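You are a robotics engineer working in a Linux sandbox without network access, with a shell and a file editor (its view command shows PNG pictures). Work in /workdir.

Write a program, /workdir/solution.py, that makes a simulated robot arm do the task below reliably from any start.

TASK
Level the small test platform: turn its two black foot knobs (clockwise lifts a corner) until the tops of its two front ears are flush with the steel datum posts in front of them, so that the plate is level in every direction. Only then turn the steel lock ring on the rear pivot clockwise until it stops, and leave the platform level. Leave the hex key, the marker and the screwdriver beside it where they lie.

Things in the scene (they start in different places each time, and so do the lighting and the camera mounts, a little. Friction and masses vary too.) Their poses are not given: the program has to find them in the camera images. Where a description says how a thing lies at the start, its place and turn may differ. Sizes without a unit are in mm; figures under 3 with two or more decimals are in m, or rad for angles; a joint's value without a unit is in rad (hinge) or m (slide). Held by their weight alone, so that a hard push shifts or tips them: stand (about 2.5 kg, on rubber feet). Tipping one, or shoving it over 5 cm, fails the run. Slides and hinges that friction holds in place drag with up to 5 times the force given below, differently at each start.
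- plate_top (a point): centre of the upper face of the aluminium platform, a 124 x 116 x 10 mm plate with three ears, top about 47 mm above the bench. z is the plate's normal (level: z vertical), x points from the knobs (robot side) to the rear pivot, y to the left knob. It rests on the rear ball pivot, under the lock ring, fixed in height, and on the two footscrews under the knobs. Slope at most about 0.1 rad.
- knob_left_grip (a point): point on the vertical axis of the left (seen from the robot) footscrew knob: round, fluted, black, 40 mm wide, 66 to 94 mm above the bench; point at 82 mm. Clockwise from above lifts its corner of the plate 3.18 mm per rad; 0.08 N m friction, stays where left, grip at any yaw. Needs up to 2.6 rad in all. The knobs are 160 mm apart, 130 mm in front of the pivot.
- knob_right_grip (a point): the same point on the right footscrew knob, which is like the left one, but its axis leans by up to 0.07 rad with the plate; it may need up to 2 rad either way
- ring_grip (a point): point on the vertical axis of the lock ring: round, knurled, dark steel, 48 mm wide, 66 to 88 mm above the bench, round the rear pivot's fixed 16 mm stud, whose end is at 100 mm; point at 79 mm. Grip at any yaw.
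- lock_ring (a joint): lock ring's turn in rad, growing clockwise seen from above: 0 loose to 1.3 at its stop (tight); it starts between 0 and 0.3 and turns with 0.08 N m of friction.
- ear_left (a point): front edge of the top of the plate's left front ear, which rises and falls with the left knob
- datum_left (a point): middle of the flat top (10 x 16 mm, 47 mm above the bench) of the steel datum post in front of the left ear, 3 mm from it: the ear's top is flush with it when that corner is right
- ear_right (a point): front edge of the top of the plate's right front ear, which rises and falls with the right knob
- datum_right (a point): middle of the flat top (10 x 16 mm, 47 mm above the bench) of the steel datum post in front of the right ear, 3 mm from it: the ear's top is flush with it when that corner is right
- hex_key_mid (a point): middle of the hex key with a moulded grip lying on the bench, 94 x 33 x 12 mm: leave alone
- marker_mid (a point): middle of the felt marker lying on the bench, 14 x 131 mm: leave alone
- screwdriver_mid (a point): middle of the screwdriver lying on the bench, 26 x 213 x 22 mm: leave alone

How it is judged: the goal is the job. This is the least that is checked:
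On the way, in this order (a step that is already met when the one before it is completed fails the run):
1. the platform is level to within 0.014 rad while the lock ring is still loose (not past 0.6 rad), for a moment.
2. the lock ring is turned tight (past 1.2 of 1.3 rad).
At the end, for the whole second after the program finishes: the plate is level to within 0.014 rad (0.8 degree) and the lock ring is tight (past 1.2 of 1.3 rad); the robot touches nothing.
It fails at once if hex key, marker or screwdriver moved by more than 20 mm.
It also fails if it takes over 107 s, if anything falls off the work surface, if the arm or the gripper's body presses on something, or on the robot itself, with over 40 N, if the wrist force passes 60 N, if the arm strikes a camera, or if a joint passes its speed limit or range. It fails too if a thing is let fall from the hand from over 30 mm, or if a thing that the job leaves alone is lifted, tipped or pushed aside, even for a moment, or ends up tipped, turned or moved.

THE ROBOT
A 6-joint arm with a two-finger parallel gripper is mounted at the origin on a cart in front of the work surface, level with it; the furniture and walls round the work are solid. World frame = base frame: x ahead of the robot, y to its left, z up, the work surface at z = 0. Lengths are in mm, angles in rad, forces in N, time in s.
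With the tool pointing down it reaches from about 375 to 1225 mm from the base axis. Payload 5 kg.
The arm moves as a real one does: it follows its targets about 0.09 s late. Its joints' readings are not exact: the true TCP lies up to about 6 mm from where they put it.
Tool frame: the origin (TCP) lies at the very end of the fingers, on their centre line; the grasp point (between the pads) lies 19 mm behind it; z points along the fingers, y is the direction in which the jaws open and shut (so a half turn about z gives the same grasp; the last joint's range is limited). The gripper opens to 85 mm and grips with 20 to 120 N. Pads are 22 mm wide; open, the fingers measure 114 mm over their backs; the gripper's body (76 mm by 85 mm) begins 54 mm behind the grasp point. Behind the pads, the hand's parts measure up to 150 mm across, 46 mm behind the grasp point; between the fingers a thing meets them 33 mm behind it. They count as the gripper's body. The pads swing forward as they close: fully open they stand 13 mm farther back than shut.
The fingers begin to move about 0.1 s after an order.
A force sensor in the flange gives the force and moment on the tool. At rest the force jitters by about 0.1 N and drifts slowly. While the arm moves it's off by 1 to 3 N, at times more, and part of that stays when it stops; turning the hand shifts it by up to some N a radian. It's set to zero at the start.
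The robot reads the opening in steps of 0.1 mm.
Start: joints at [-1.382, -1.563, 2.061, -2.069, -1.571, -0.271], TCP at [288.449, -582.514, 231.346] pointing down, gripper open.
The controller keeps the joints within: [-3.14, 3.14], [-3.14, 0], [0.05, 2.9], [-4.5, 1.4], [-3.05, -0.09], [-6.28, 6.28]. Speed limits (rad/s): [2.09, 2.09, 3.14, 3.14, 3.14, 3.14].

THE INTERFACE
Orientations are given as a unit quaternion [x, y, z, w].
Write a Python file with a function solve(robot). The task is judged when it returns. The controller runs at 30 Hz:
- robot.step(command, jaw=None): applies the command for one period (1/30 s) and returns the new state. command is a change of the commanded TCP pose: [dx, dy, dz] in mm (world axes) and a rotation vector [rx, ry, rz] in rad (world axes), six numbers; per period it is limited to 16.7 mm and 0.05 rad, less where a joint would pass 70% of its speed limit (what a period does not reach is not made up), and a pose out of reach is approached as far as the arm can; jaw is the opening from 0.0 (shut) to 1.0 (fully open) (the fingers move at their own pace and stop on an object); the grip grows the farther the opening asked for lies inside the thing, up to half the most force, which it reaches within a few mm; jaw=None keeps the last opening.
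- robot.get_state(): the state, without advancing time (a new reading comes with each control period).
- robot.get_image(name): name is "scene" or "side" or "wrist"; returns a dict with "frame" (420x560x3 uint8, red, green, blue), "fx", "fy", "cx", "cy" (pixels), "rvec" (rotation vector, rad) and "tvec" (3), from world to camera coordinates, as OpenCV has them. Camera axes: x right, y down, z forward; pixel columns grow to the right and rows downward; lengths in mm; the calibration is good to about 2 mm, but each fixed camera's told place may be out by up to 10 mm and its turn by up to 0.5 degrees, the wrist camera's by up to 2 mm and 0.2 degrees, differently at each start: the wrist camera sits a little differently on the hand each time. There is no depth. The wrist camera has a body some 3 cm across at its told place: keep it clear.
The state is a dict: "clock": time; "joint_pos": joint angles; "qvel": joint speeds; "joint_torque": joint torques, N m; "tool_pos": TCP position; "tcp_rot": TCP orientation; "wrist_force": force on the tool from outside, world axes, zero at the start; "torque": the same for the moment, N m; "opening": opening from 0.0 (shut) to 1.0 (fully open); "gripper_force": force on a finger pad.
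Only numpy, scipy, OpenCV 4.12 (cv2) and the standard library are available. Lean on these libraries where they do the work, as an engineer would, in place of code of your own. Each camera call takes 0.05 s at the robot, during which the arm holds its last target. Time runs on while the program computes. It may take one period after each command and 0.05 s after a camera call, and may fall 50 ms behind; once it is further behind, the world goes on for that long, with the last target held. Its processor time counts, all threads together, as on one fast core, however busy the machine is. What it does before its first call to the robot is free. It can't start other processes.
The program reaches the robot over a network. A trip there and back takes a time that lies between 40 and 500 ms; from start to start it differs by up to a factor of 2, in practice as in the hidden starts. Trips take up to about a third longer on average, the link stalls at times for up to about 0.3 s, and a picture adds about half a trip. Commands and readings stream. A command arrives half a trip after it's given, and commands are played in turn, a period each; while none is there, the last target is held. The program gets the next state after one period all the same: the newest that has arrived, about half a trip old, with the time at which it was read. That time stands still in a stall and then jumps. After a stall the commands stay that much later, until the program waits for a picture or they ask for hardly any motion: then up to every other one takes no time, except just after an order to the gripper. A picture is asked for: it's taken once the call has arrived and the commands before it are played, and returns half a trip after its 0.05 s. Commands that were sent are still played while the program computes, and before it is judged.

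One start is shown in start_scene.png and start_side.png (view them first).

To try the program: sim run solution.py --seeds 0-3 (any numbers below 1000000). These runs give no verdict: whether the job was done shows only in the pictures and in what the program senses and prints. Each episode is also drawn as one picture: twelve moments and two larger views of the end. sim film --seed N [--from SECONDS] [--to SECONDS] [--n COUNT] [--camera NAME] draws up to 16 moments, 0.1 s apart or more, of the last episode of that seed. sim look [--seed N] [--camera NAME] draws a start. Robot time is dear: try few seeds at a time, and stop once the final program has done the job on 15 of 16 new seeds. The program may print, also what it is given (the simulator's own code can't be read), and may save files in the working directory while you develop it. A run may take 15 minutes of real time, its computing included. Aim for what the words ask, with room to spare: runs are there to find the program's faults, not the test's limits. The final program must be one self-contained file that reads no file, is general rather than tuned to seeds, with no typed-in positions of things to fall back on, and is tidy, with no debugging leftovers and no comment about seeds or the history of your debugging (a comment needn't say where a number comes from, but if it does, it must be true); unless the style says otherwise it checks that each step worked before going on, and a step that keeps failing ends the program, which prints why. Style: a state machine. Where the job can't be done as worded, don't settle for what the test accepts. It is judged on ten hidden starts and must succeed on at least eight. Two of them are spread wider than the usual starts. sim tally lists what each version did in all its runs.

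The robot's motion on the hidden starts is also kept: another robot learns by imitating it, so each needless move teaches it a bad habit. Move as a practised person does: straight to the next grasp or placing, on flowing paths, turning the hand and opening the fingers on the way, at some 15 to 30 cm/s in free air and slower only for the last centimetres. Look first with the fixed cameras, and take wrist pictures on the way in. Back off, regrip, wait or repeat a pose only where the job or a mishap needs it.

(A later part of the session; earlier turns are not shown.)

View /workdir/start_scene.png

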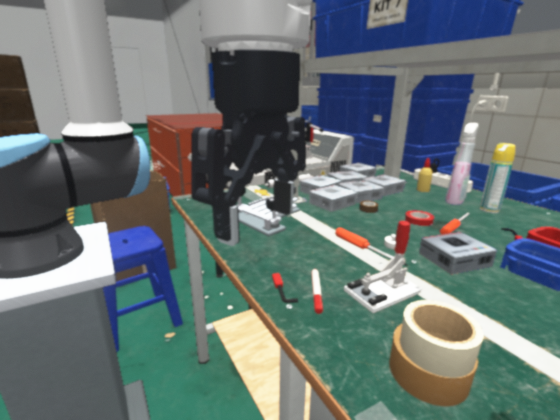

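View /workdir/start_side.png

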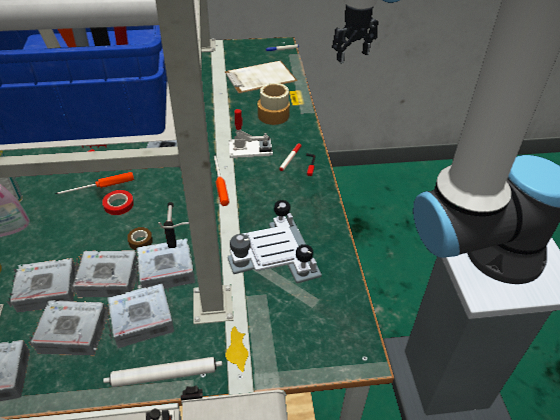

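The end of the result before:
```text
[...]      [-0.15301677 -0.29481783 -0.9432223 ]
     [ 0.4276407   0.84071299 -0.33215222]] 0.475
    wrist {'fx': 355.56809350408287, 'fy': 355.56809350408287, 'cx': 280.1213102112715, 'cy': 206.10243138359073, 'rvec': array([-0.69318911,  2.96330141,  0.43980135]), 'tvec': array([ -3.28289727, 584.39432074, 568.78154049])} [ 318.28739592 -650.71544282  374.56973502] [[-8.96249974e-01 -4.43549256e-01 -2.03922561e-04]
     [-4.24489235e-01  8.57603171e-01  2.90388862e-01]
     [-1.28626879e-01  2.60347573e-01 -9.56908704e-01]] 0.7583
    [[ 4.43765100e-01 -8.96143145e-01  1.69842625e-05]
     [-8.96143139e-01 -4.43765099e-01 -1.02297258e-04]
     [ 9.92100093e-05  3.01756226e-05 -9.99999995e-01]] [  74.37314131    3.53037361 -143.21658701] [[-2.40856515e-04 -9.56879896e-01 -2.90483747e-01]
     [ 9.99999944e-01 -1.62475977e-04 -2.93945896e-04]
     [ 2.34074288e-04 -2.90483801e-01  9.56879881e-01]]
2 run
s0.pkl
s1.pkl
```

```bash
cd /workdir; cat > u.py <<'E'
import numpy as np, pickle, cv2
from scipy.spatial.transform import Rotation as R
def cam(im):
    Rm=R.from_rotvec(np.ravel(im['rvec'])).as_matrix(); return Rm,-Rm.T@np.ravel(im['tvec'])
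def back(im,uv,z):
    Rm,c=cam(im); d=Rm.T@np.array([(uv[0]-im['cx'])/im['fx'],(uv[1]-im['cy'])/im['fy'],1]); return c+d*(z-c[2])/d[2]
def proj(im,P):
    Rm,c=cam(im); q=(np.asarray(P,float)-c)@Rm.T
    return np.stack([q[...,0]/q[...,2]*im['fx']+im['cx'],q[...,1]/q[...,2]*im['fy']+im['cy']],-1)
E
python3 -c "
from u import *
o=[]
for k in (0,1):
    d=pickle.load(open(f'd/s{k}.pkl','rb')); f=d['side']['frame'][170:320,190:350,::-1]
    o.append(cv2.resize(f,None,fx=5,fy=5,interpolation=cv2.INTER_CUBIC))
    for uv in ([(293,215),(277,262),(232,232)],[(289,218),(310,265),(246,256)])[k]: print(back(d['side'],uv,85))
cv2.imwrite('a.png',np.hstack(o))
"
```

View /workdir/a.png

```text
[ 511.15180855 -109.38580888   85.        ]
[571.98696602  34.96669098  85.        ]
[666.04275651 -74.37059566  85.        ]
[ 523.16486981 -100.01817942   85.        ]
[497.64110527  53.52063398  85.        ]
[636.89088994   7.87925813  85.        ]
```

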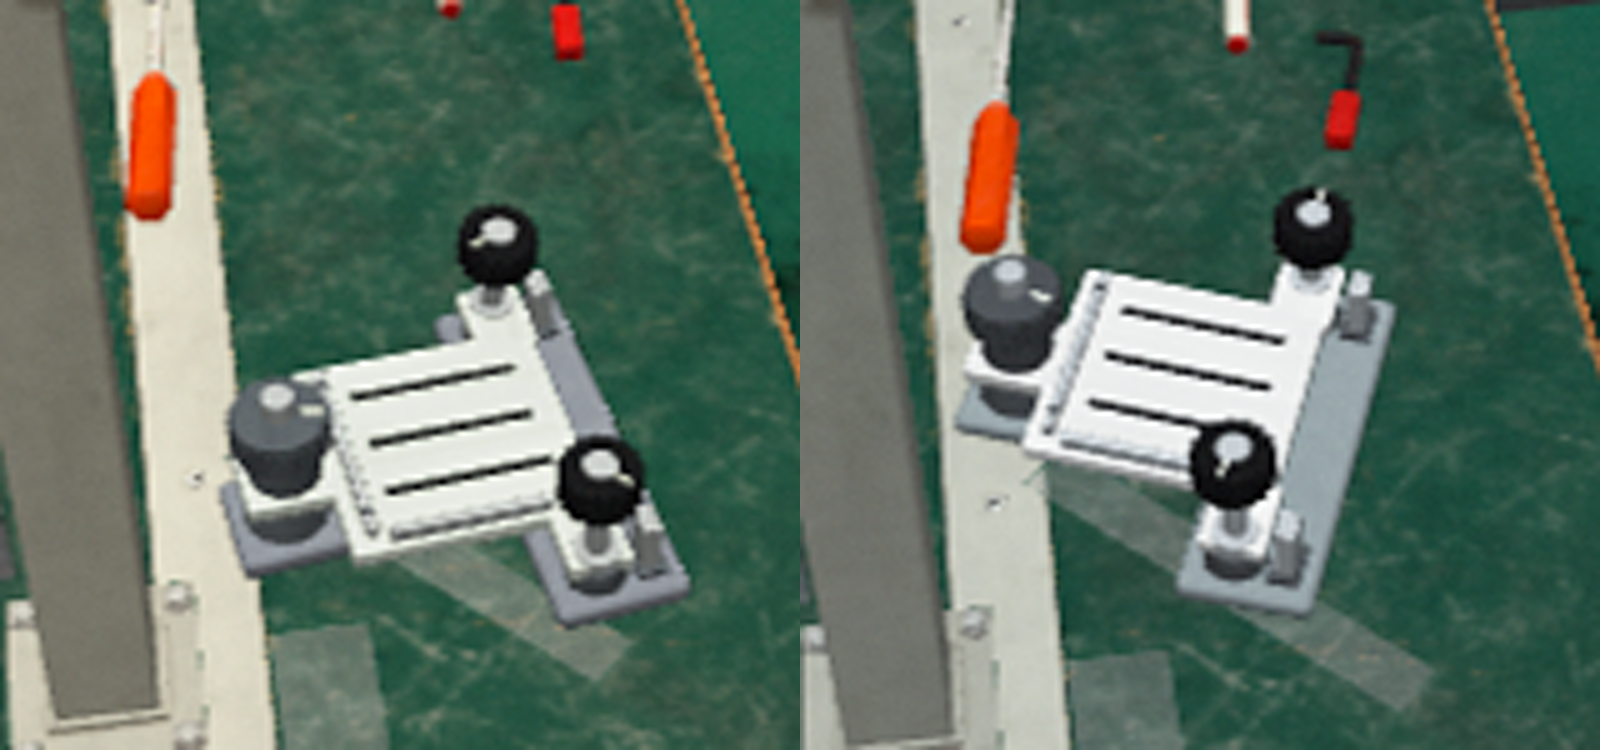

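```bash
cd /workdir; python3 -c "
from u import *
d=pickle.load(open(f'd/s1.pkl','rb'))
s=d['side'];c=d['scene']
for uv in [(197,320),(222,318),(190,330),(230,328),(392,382),(292,45)]: print(uv,back(s,uv,0))
o=[]
for im in (s,c):
  f=cv2.resize(im['frame'][:,:,::-1],None,fx=1.7,fy=1.7,interpolation=cv2.INTER_CUBIC)
  p=back(s,(210,320),0)
  for z in range(0,800,100):
    u=(proj(im,p+[0,0,z])+.5)*1.7; cv2.circle(f,tuple(u.astype(int).tolist()),3,(0,0,255),-1);cv2.putText(f,str(z),tuple(u.astype(int).tolist()),0,.5,(0,255,255))
  o.append(f)
cv2.imwrite('a.png',np.hstack(o))
"
```

View /workdir/a.png

```text
(197, 320) [758.54888332 106.28534116   0.        ]
(222, 318) [703.15967794 108.40784925   0.        ]
(190, 330) [774.1359303  130.33522829   0.        ]
(230, 328) [687.03253231 136.88120349   0.        ]
(392, 382) [ 3.70892389e+02  3.07754340e+02 -1.13686838e-13]
(292, 45) [  360.75698658 -1158.36300355     0.        ]
```

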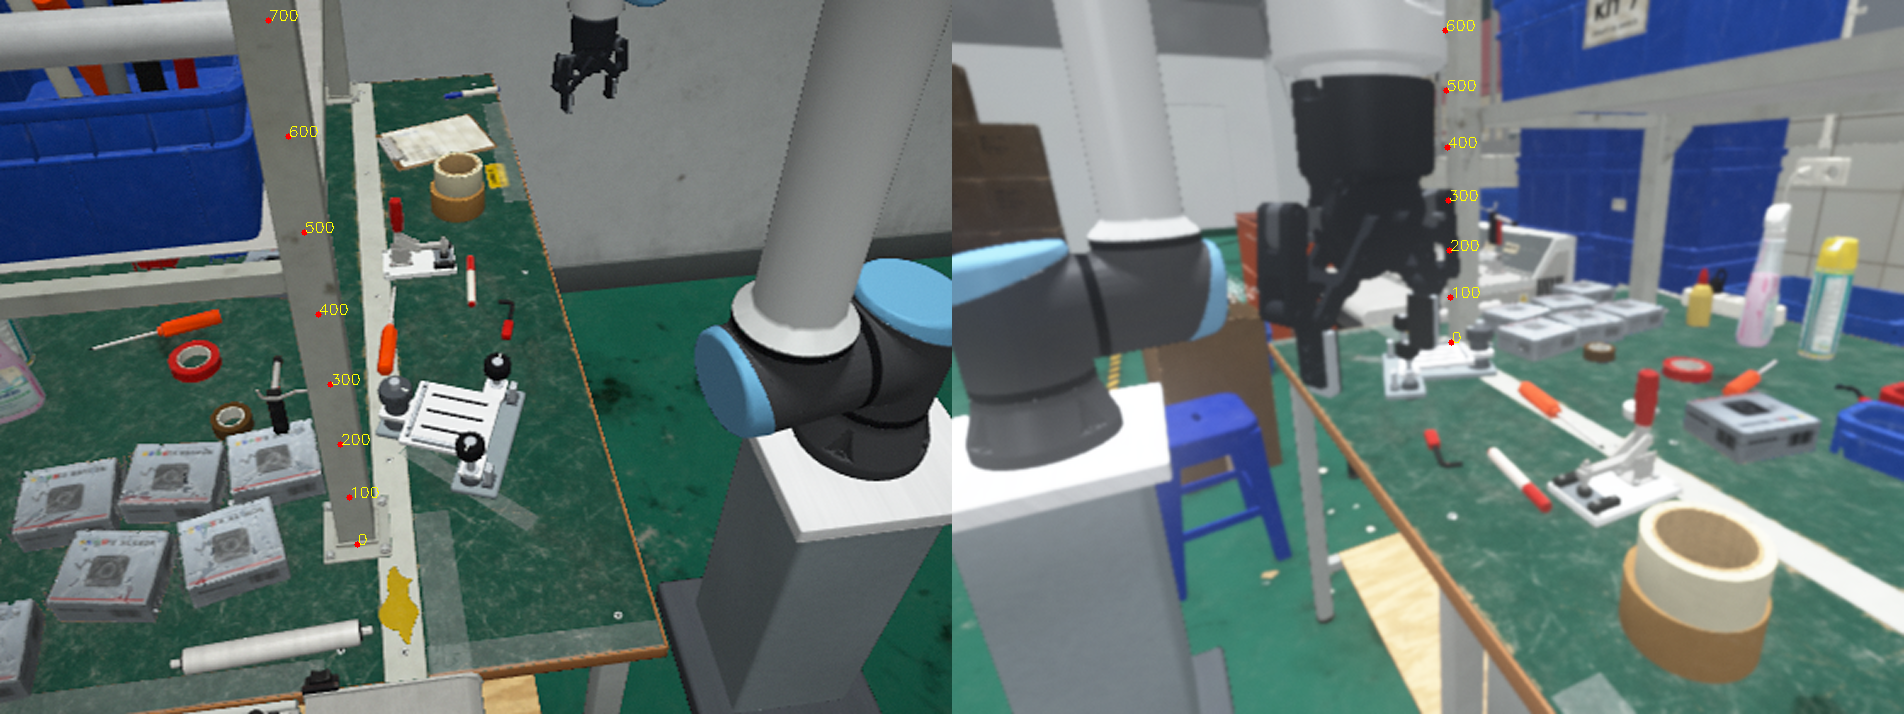

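```bash
cd /workdir; cat > det.py <<'E'
import numpy as np, cv2
from scipy.spatial.transform import Rotation as R
from u import *
def locate(im, dbg=False):
    step=2.0
    xs=np.arange(380,820,step); ys=np.arange(-330,300,step)
    X,Y=np.meshgrid(xs,ys,indexing='ij')
    def ortho(img,z):
        uv=proj(im,np.stack([X,Y,np.full_like(X,z)],-1)).astype(np.float32)
        return cv2.remap(img,uv[...,0],uv[...,1],cv2.INTER_LINEAR)
    f=im['frame'].astype(np.float32)
    hi=f.max(2); lo=f.min(2)
    white=np.percentile(ortho(lo,47),97)
    black=np.clip((0.27*white-hi)/(0.1*white),0,1)
    bright=np.clip((lo/white-0.45)/0.3,0,1)
    k=cv2.getStructuringElement(cv2.MORPH_ELLIPSE,(21,23)).astype(np.float32)
    B=cv2.filter2D(ortho(black.astype(np.float32),80),-1,k/k.sum())
    W=cv2.blur(ortho(bright.astype(np.float32),47),(35,35))
    pk=np.argwhere((B==cv2.dilate(B,np.ones((15,15))))&(B>0.3))
    best=None
    for a in pk:
        for b in pk:
            d=(a-b)*step; L=np.hypot(*d)
            if abs(L-160)>16: continue
            ex=np.array([d[1],-d[0]])/L
            c=np.round((a+b)/2+ex*55/step).astype(int)
            if not(0<=c[0]<len(xs) and 0<=c[1]<len(ys)): continue
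            s=min(B[tuple(a)],B[tuple(b)])*W[tuple(c)]
            if best is None or s>best[0]: best=(s,np.array([xs[0],ys[0]])+(a+b)/2*step,np.arctan2(ex[1],ex[0]),L)
    return best
E
cat > p1.py <<'E'
import numpy as np, pickle, cv2, time, os, sys
from scipy.spatial.transform import Rotation as R
E
sed -n '3,$p' u.py >> p1.py; sed -n '4,$p' det.py >> p1.py
cat >> p1.py <<'E'
def ori(yaw,tilt):
    # camera side of the hand points to azimuth yaw; tilt swings the fingers away from the camera
    return R.from_euler('z',yaw)*R.from_euler('y',tilt)*R.from_euler('x',np.pi)
def solve(robot):
    s=robot.get_state(); out={'side':robot.get_image('side'),'w':[],'st':[]}
    sc,m,yaw,L=locate(out['side']); print(sc,m,yaw,L)
    P=s['tool_pos'].copy(); Q=R.from_quat(s['tcp_rot'])
    def go(p,q):
        nonlocal P,Q
        rv=(q*Q.inv()).as_rotvec(); d=p-P
        n=int(max(np.linalg.norm(d)/250,np.linalg.norm(rv)/0.85,0.4)*30)+1
        t=np.linspace(0,1,n+1); t=t*t*(3-2*t)
        for k in np.diff(t): robot.step(np.r_[d*k,rv*k])
        P,Q=p,q
        for i in range(8): robot.step(np.zeros(6))
    ex=np.array([np.cos(yaw),np.sin(yaw),0]); ey=np.array([-ex[1],ex[0],0])
    M=np.r_[m,47]
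    def view(tx,ty,az,tilt,dist,lift=0.13):
        q=ori(yaw+az,tilt); Rm=q.as_matrix()
        a=0.295-lift
        dirn=Rm@np.array([-np.sin(a),0,np.cos(a)])
        c=M+ex*tx+ey*ty-dirn*dist
        p=c-Rm@np.array([74.4,3.5,-143.2])
        p[2]=max(p[2],125)
        go(p,q); out['w'].append(robot.get_image('wrist')); st=robot.get_state(); out['st'].append(st); print(p.round(),(st['tool_pos']-p).round(1),st['joint_pos'].round(2),st['clock'])
    pi=np.pi
    view(40,0,-pi/2,0.5,330); view(40,0,-pi/2,0.0,270); view(30,0,-.75*pi,0.5,300); view(0,-80,-.75*pi,0.5,230)
    view(30,0,-pi,0.45,290); view(0,-80,-pi,0.45,230);view(0,80,-pi,0.45,230); view(40,0,-pi,0,270); view(110,0,-pi,0,230)
    view(0,80,-pi,0,230);view(0,-80,-pi,0,230)
    view(30,0,-1.25*pi,0.5,300); view(30,0,-1.4*pi,0.4,300); view(30,0,-1.4*pi,0.,270)
    pickle.dump(out,open(f'd/e{int(m[0])}_{int(m[1])}.pkl','wb'))
E
python3 -c "
from det import *
for k in (0,1): print(locate(pickle.load(open(f'd/s{k}.pkl','rb'))['side']))
" && sim run p1.py --seeds 4; ls d
```

```text
(np.float32(0.5461319), array([510., -22.]), np.float64(0.1607627406258347), np.float64(149.9333185119305))
(np.float32(0.57097405), array([543., -37.]), np.float64(-0.38777017187531904), np.float64(153.3883959105121))
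seed 4: ran (20.57 s)
  peaks (forces smoothed over 0.04 s; joint_speed as a share of its limit): {'wrist_N': 3.58, 'joint_speed': 0.67}
  printed:
    0.45343763 [461. -26.] -0.30134522371010414 154.983870128475
    [ 482. -105.  217.] [0. 0. 0.] [-0.85 -1.81  2.31 -1.79 -1.15  0.96] 2.875
    [511. -10. 170.] [-0.  0.  0.] [-0.37 -1.75  2.35 -2.17 -1.57  1.51] 4.2583
    [446. -62. 193.] [-0. -0.  0.] [-0.9  -2.13  2.61 -2.16 -1.08  1.78] 5.9417
    [ 432. -109.  138.] [-0. -0. -0.] [-1.03 -2.02  2.67 -2.25 -1.07  1.64] 6.9667
    [452. -27. 187.] [0. 0. 0.] [-0.52 -2.08  2.67 -2.6  -1.48  2.94] 8.4833
    [ 433. -105.  138.] [-0. -0. -0.] [-0.79 -2.02  2.75 -2.7  -1.37  2.7 ] 9.5
    [480.  48. 138.] [-0.  0. -0.] [-0.26 -1.84  2.68 -2.86 -1.59  3.18] 10.75
    [527. -50. 170.] [ 0. -0. -0.] [-0.43 -1.71  2.33 -2.18 -1.57  3.01] 11.875
    [600. -73. 131.] [-0.  0. -0.] [-0.41 -1.53  2.24 -2.28 -1.57  3.03] 12.8833
    [519.  36. 131.] [-0.  0.  0.] [-0.27 -1.68  2.38 -2.28 -1.57  3.17] 14.0333
    [ 471. -117.  131.] [-0. -0. -0.] [-0.61 -1.75  2.44 -2.26 -1.57  2.83] 15.2833
    [463.   9. 193.] [0. 0. 0.] [-0.11 -1.87  2.54 -2.54 -1.98  4.06] 16.9667
    [486.   1. 197.] [ 0. -0. -0.] [-0.13 -1.77  2.38 -2.23 -1.97  4.56] 18.1167
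    [487. -65. 170.] [-0. -0. -0.] [-0.5  -1.79  2.38 -2.16 -1.57  4.2 ] 19.1833
seed 4 drawn, picture: /workdir/pics/film_3_4.png
1 run
e461_-26.pkl
s0.pkl
s1.pkl
```

```bash
cd /workdir; python3 -c "
from u import *
d=pickle.load(open('d/e461_-26.pkl','rb'))
I=[w['frame'][:,:,::-1] for w in d['w']]+[d['side']['frame'][:,:,::-1]]*2
cv2.imwrite('a.png',np.vstack([np.hstack(I[i:i+3]) for i in (0,3,6)]))
cv2.imwrite('b.png',np.vstack([np.hstack(I[i:i+3]) for i in (9,12)]))
"
```

View /workdir/a.png

View /workdir/b.png

View /workdir/pics/film_3_4.png

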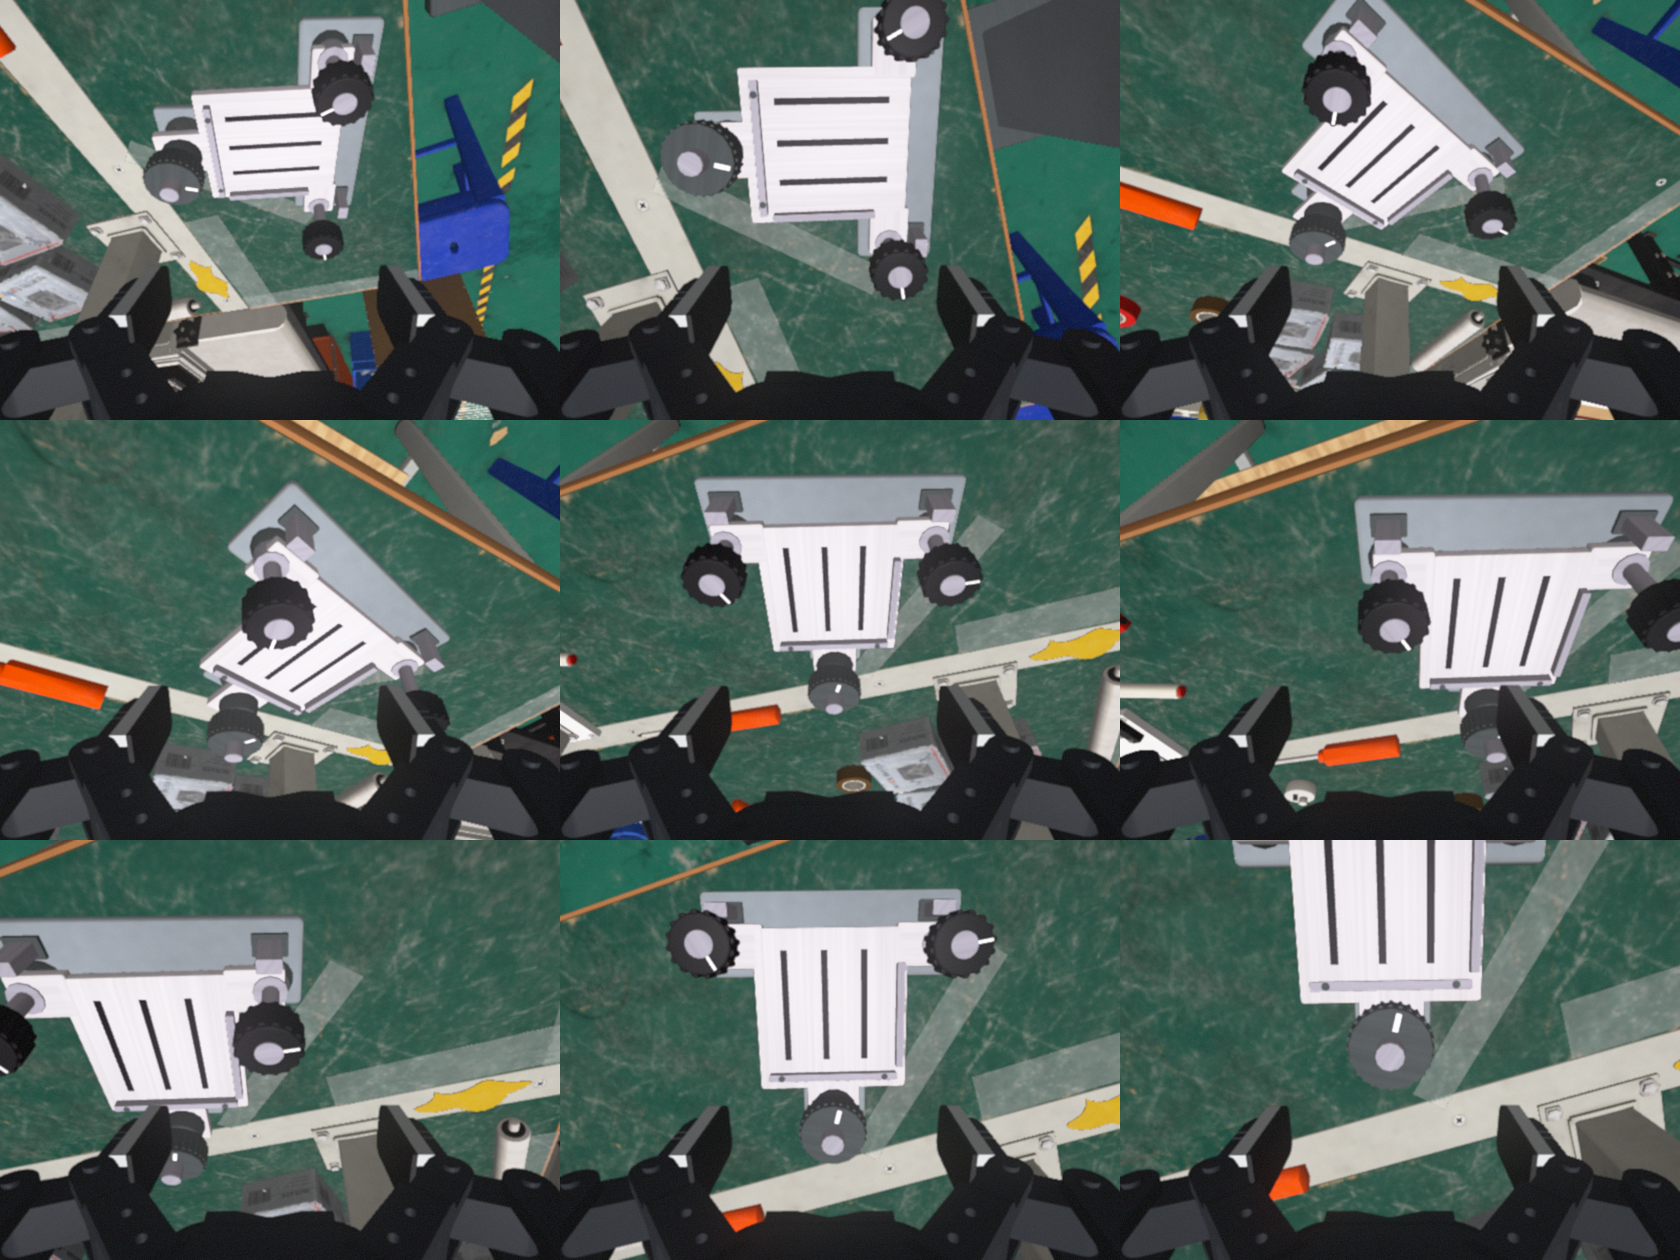

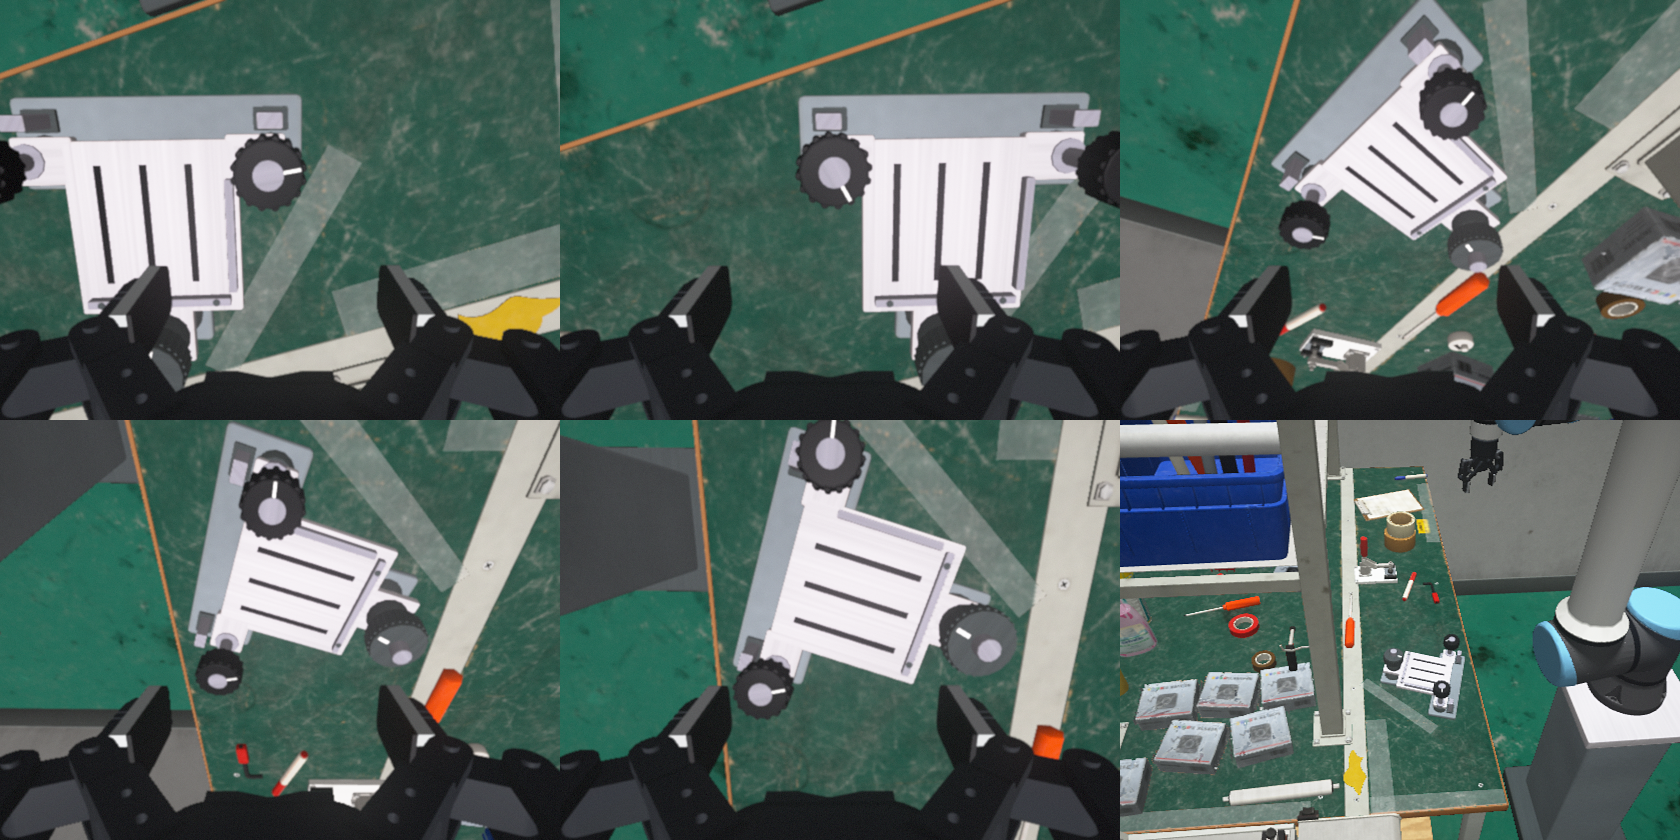

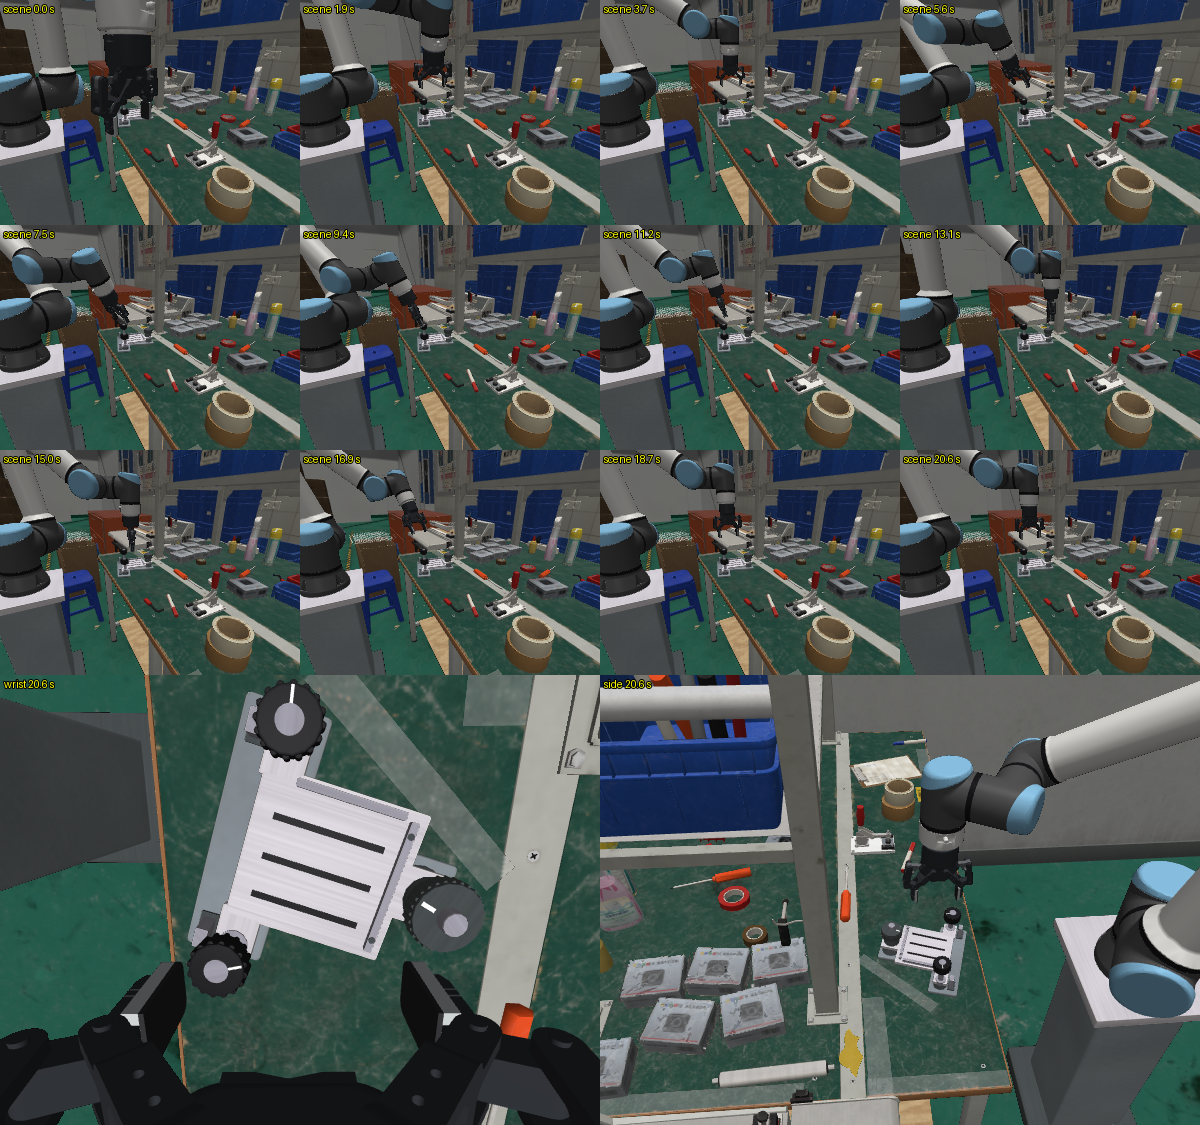

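```bash
cd /workdir; python3 -c "
from u import *
d=pickle.load(open('d/e461_-26.pkl','rb'))
I=[w['frame'][:,:,::-1] for w in d['w']]
cv2.imwrite('a.png',cv2.resize(I[4][40:310,110:440],None,fx=5,fy=5,interpolation=cv2.INTER_CUBIC))
cv2.imwrite('b.png',cv2.resize(I[0][10:270,130:400],None,fx=5,fy=5,interpolation=cv2.INTER_CUBIC))
"
```

View /workdir/a.png

View /workdir/b.png

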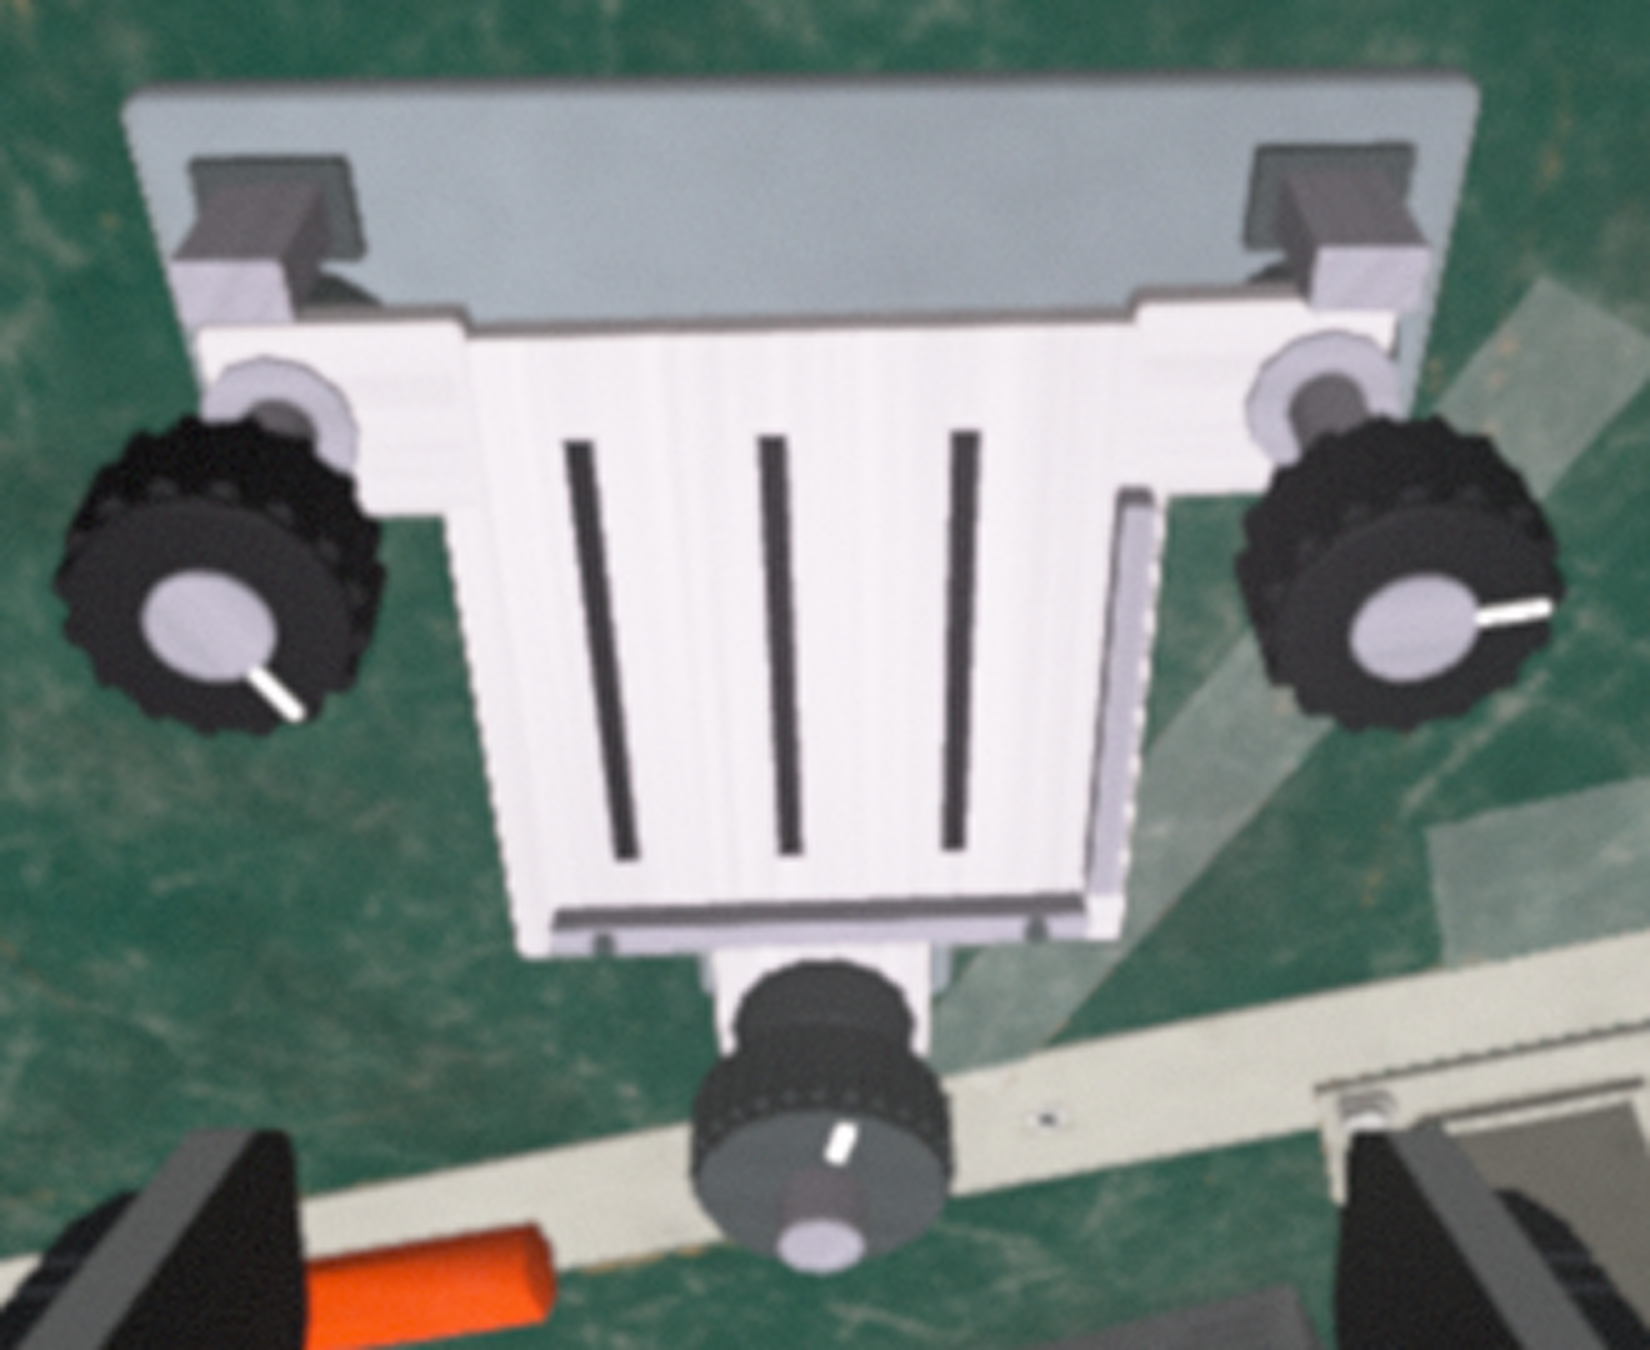

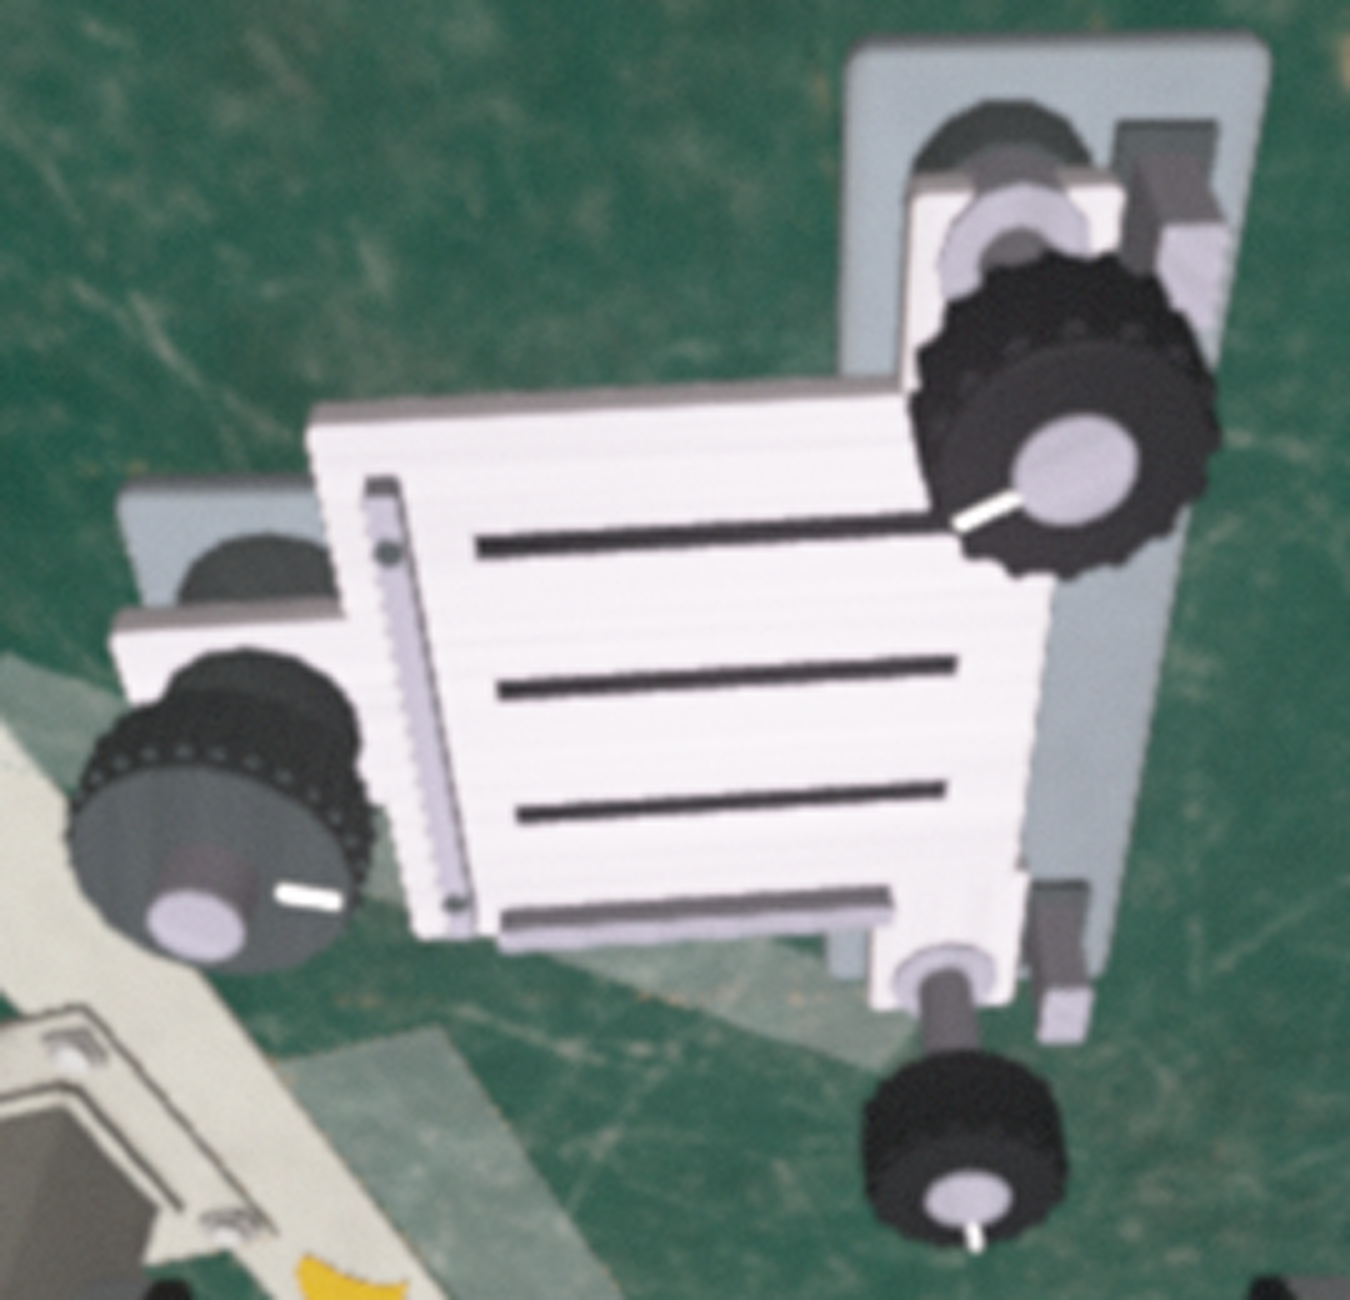

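```bash
cd /workdir; cat > t1.py <<'E'
from u import *
np.set_printoptions(suppress=True,precision=1)
d=pickle.load(open('d/e461_-26.pkl','rb'))
A,B=d['w'][4],d['w'][0]
pts={'capR':((208,625),(1076,468)),'capL':((1416,627),(968,1197)),'stud':((821,1245),(195,925)),
'datR_fr':((172,260),(1226,222)),'datL_fl':((1428,243),(1084,1042)),'datL_fr':((1316,246),(1092,988)),'datL_rr':((1311,309),(1042,988)),
'plate_rr':((520,957),(306,426)),'plate_rl':((1119,938),(415,938)),'earR_fr':((198,329),(1122,184)),'earL_fr':((1138,302),(1028,873)),
's0r':((627,859),(476,549)),'s1r':((790,855),(498,691)),'s2r':((953,851),(517,816)),'s1f':((771,436),(957,663)),'s2f':((965,431),(945,789)),
'base_fr':((122,100),(1272,48)),'footR':((190,161),(1217,124)),'mark':((841,1143),(309,897)),'markL':((1549,607),(976,1250)),'markR':((300,715),(955,524)),'earL_fl':((1395,294),(1014,1003))}
o={}
for k,(a,b) in pts.items():
    M=np.zeros((3,3));v=np.zeros(3)
    for im,uv in((A,(np.array(a)+.5)/5-.5+[110,40]),(B,(np.array(b)+.5)/5-.5+[130,10])):
        c=cam(im)[1];r=back(im,uv,0)-c;r/=np.linalg.norm(r);N=np.eye(3)-np.outer(r,r);M+=N;v+=N@c
    o[k]=np.linalg.solve(M,v)
ey=o['capL']-o['capR'];ey[2]=0;ey/=np.linalg.norm(ey);ex=np.array([ey[1],-ey[0],0])
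O=o['stud']*[1,1,0]
print(O,np.arctan2(ex[1],ex[0]))
for k,p in o.items(): print(k,np.array([ex,ey,[0,0,1]])@(p-O))
E
python3 t1.py
```

```text
[583.3 -70.3   0. ] -0.3043251372655651
capR [-131.3  -78.5   96. ]
capL [-131.3   78.2   95.4]
stud [  0.    0.  100.9]
datR_fr [-157.9  -90.3   46.5]
datL_fl [-161.2   84.8   47.7]
datL_fr [-160.7   69.3   46.9]
datL_rr [-150.6   70.7   45.5]
plate_rr [-18.7 -58.5  48.5]
plate_rl [-20.3  57.   44.9]
earR_fr [-143.5  -92.5   38.5]
earL_fr [-146.2   47.8   34.7]
s0r [-43.1 -35.9  47.1]
s1r [-43.6  -6.1  46.3]
s2r [-44.2  23.8  45.7]
s1f [-126.4   -7.6   39.4]
s2f [-126.8   22.6   38.5]
base_fr [-168.2 -103.9   15.1]
footR [-160.9  -94.3   19.5]
mark [-15.8   3.5  90.5]
markL [-134.5   94.6   95.7]
markR [-116.2  -69.9   95.6]
earL_fl [-147.6   85.9   35. ]
```

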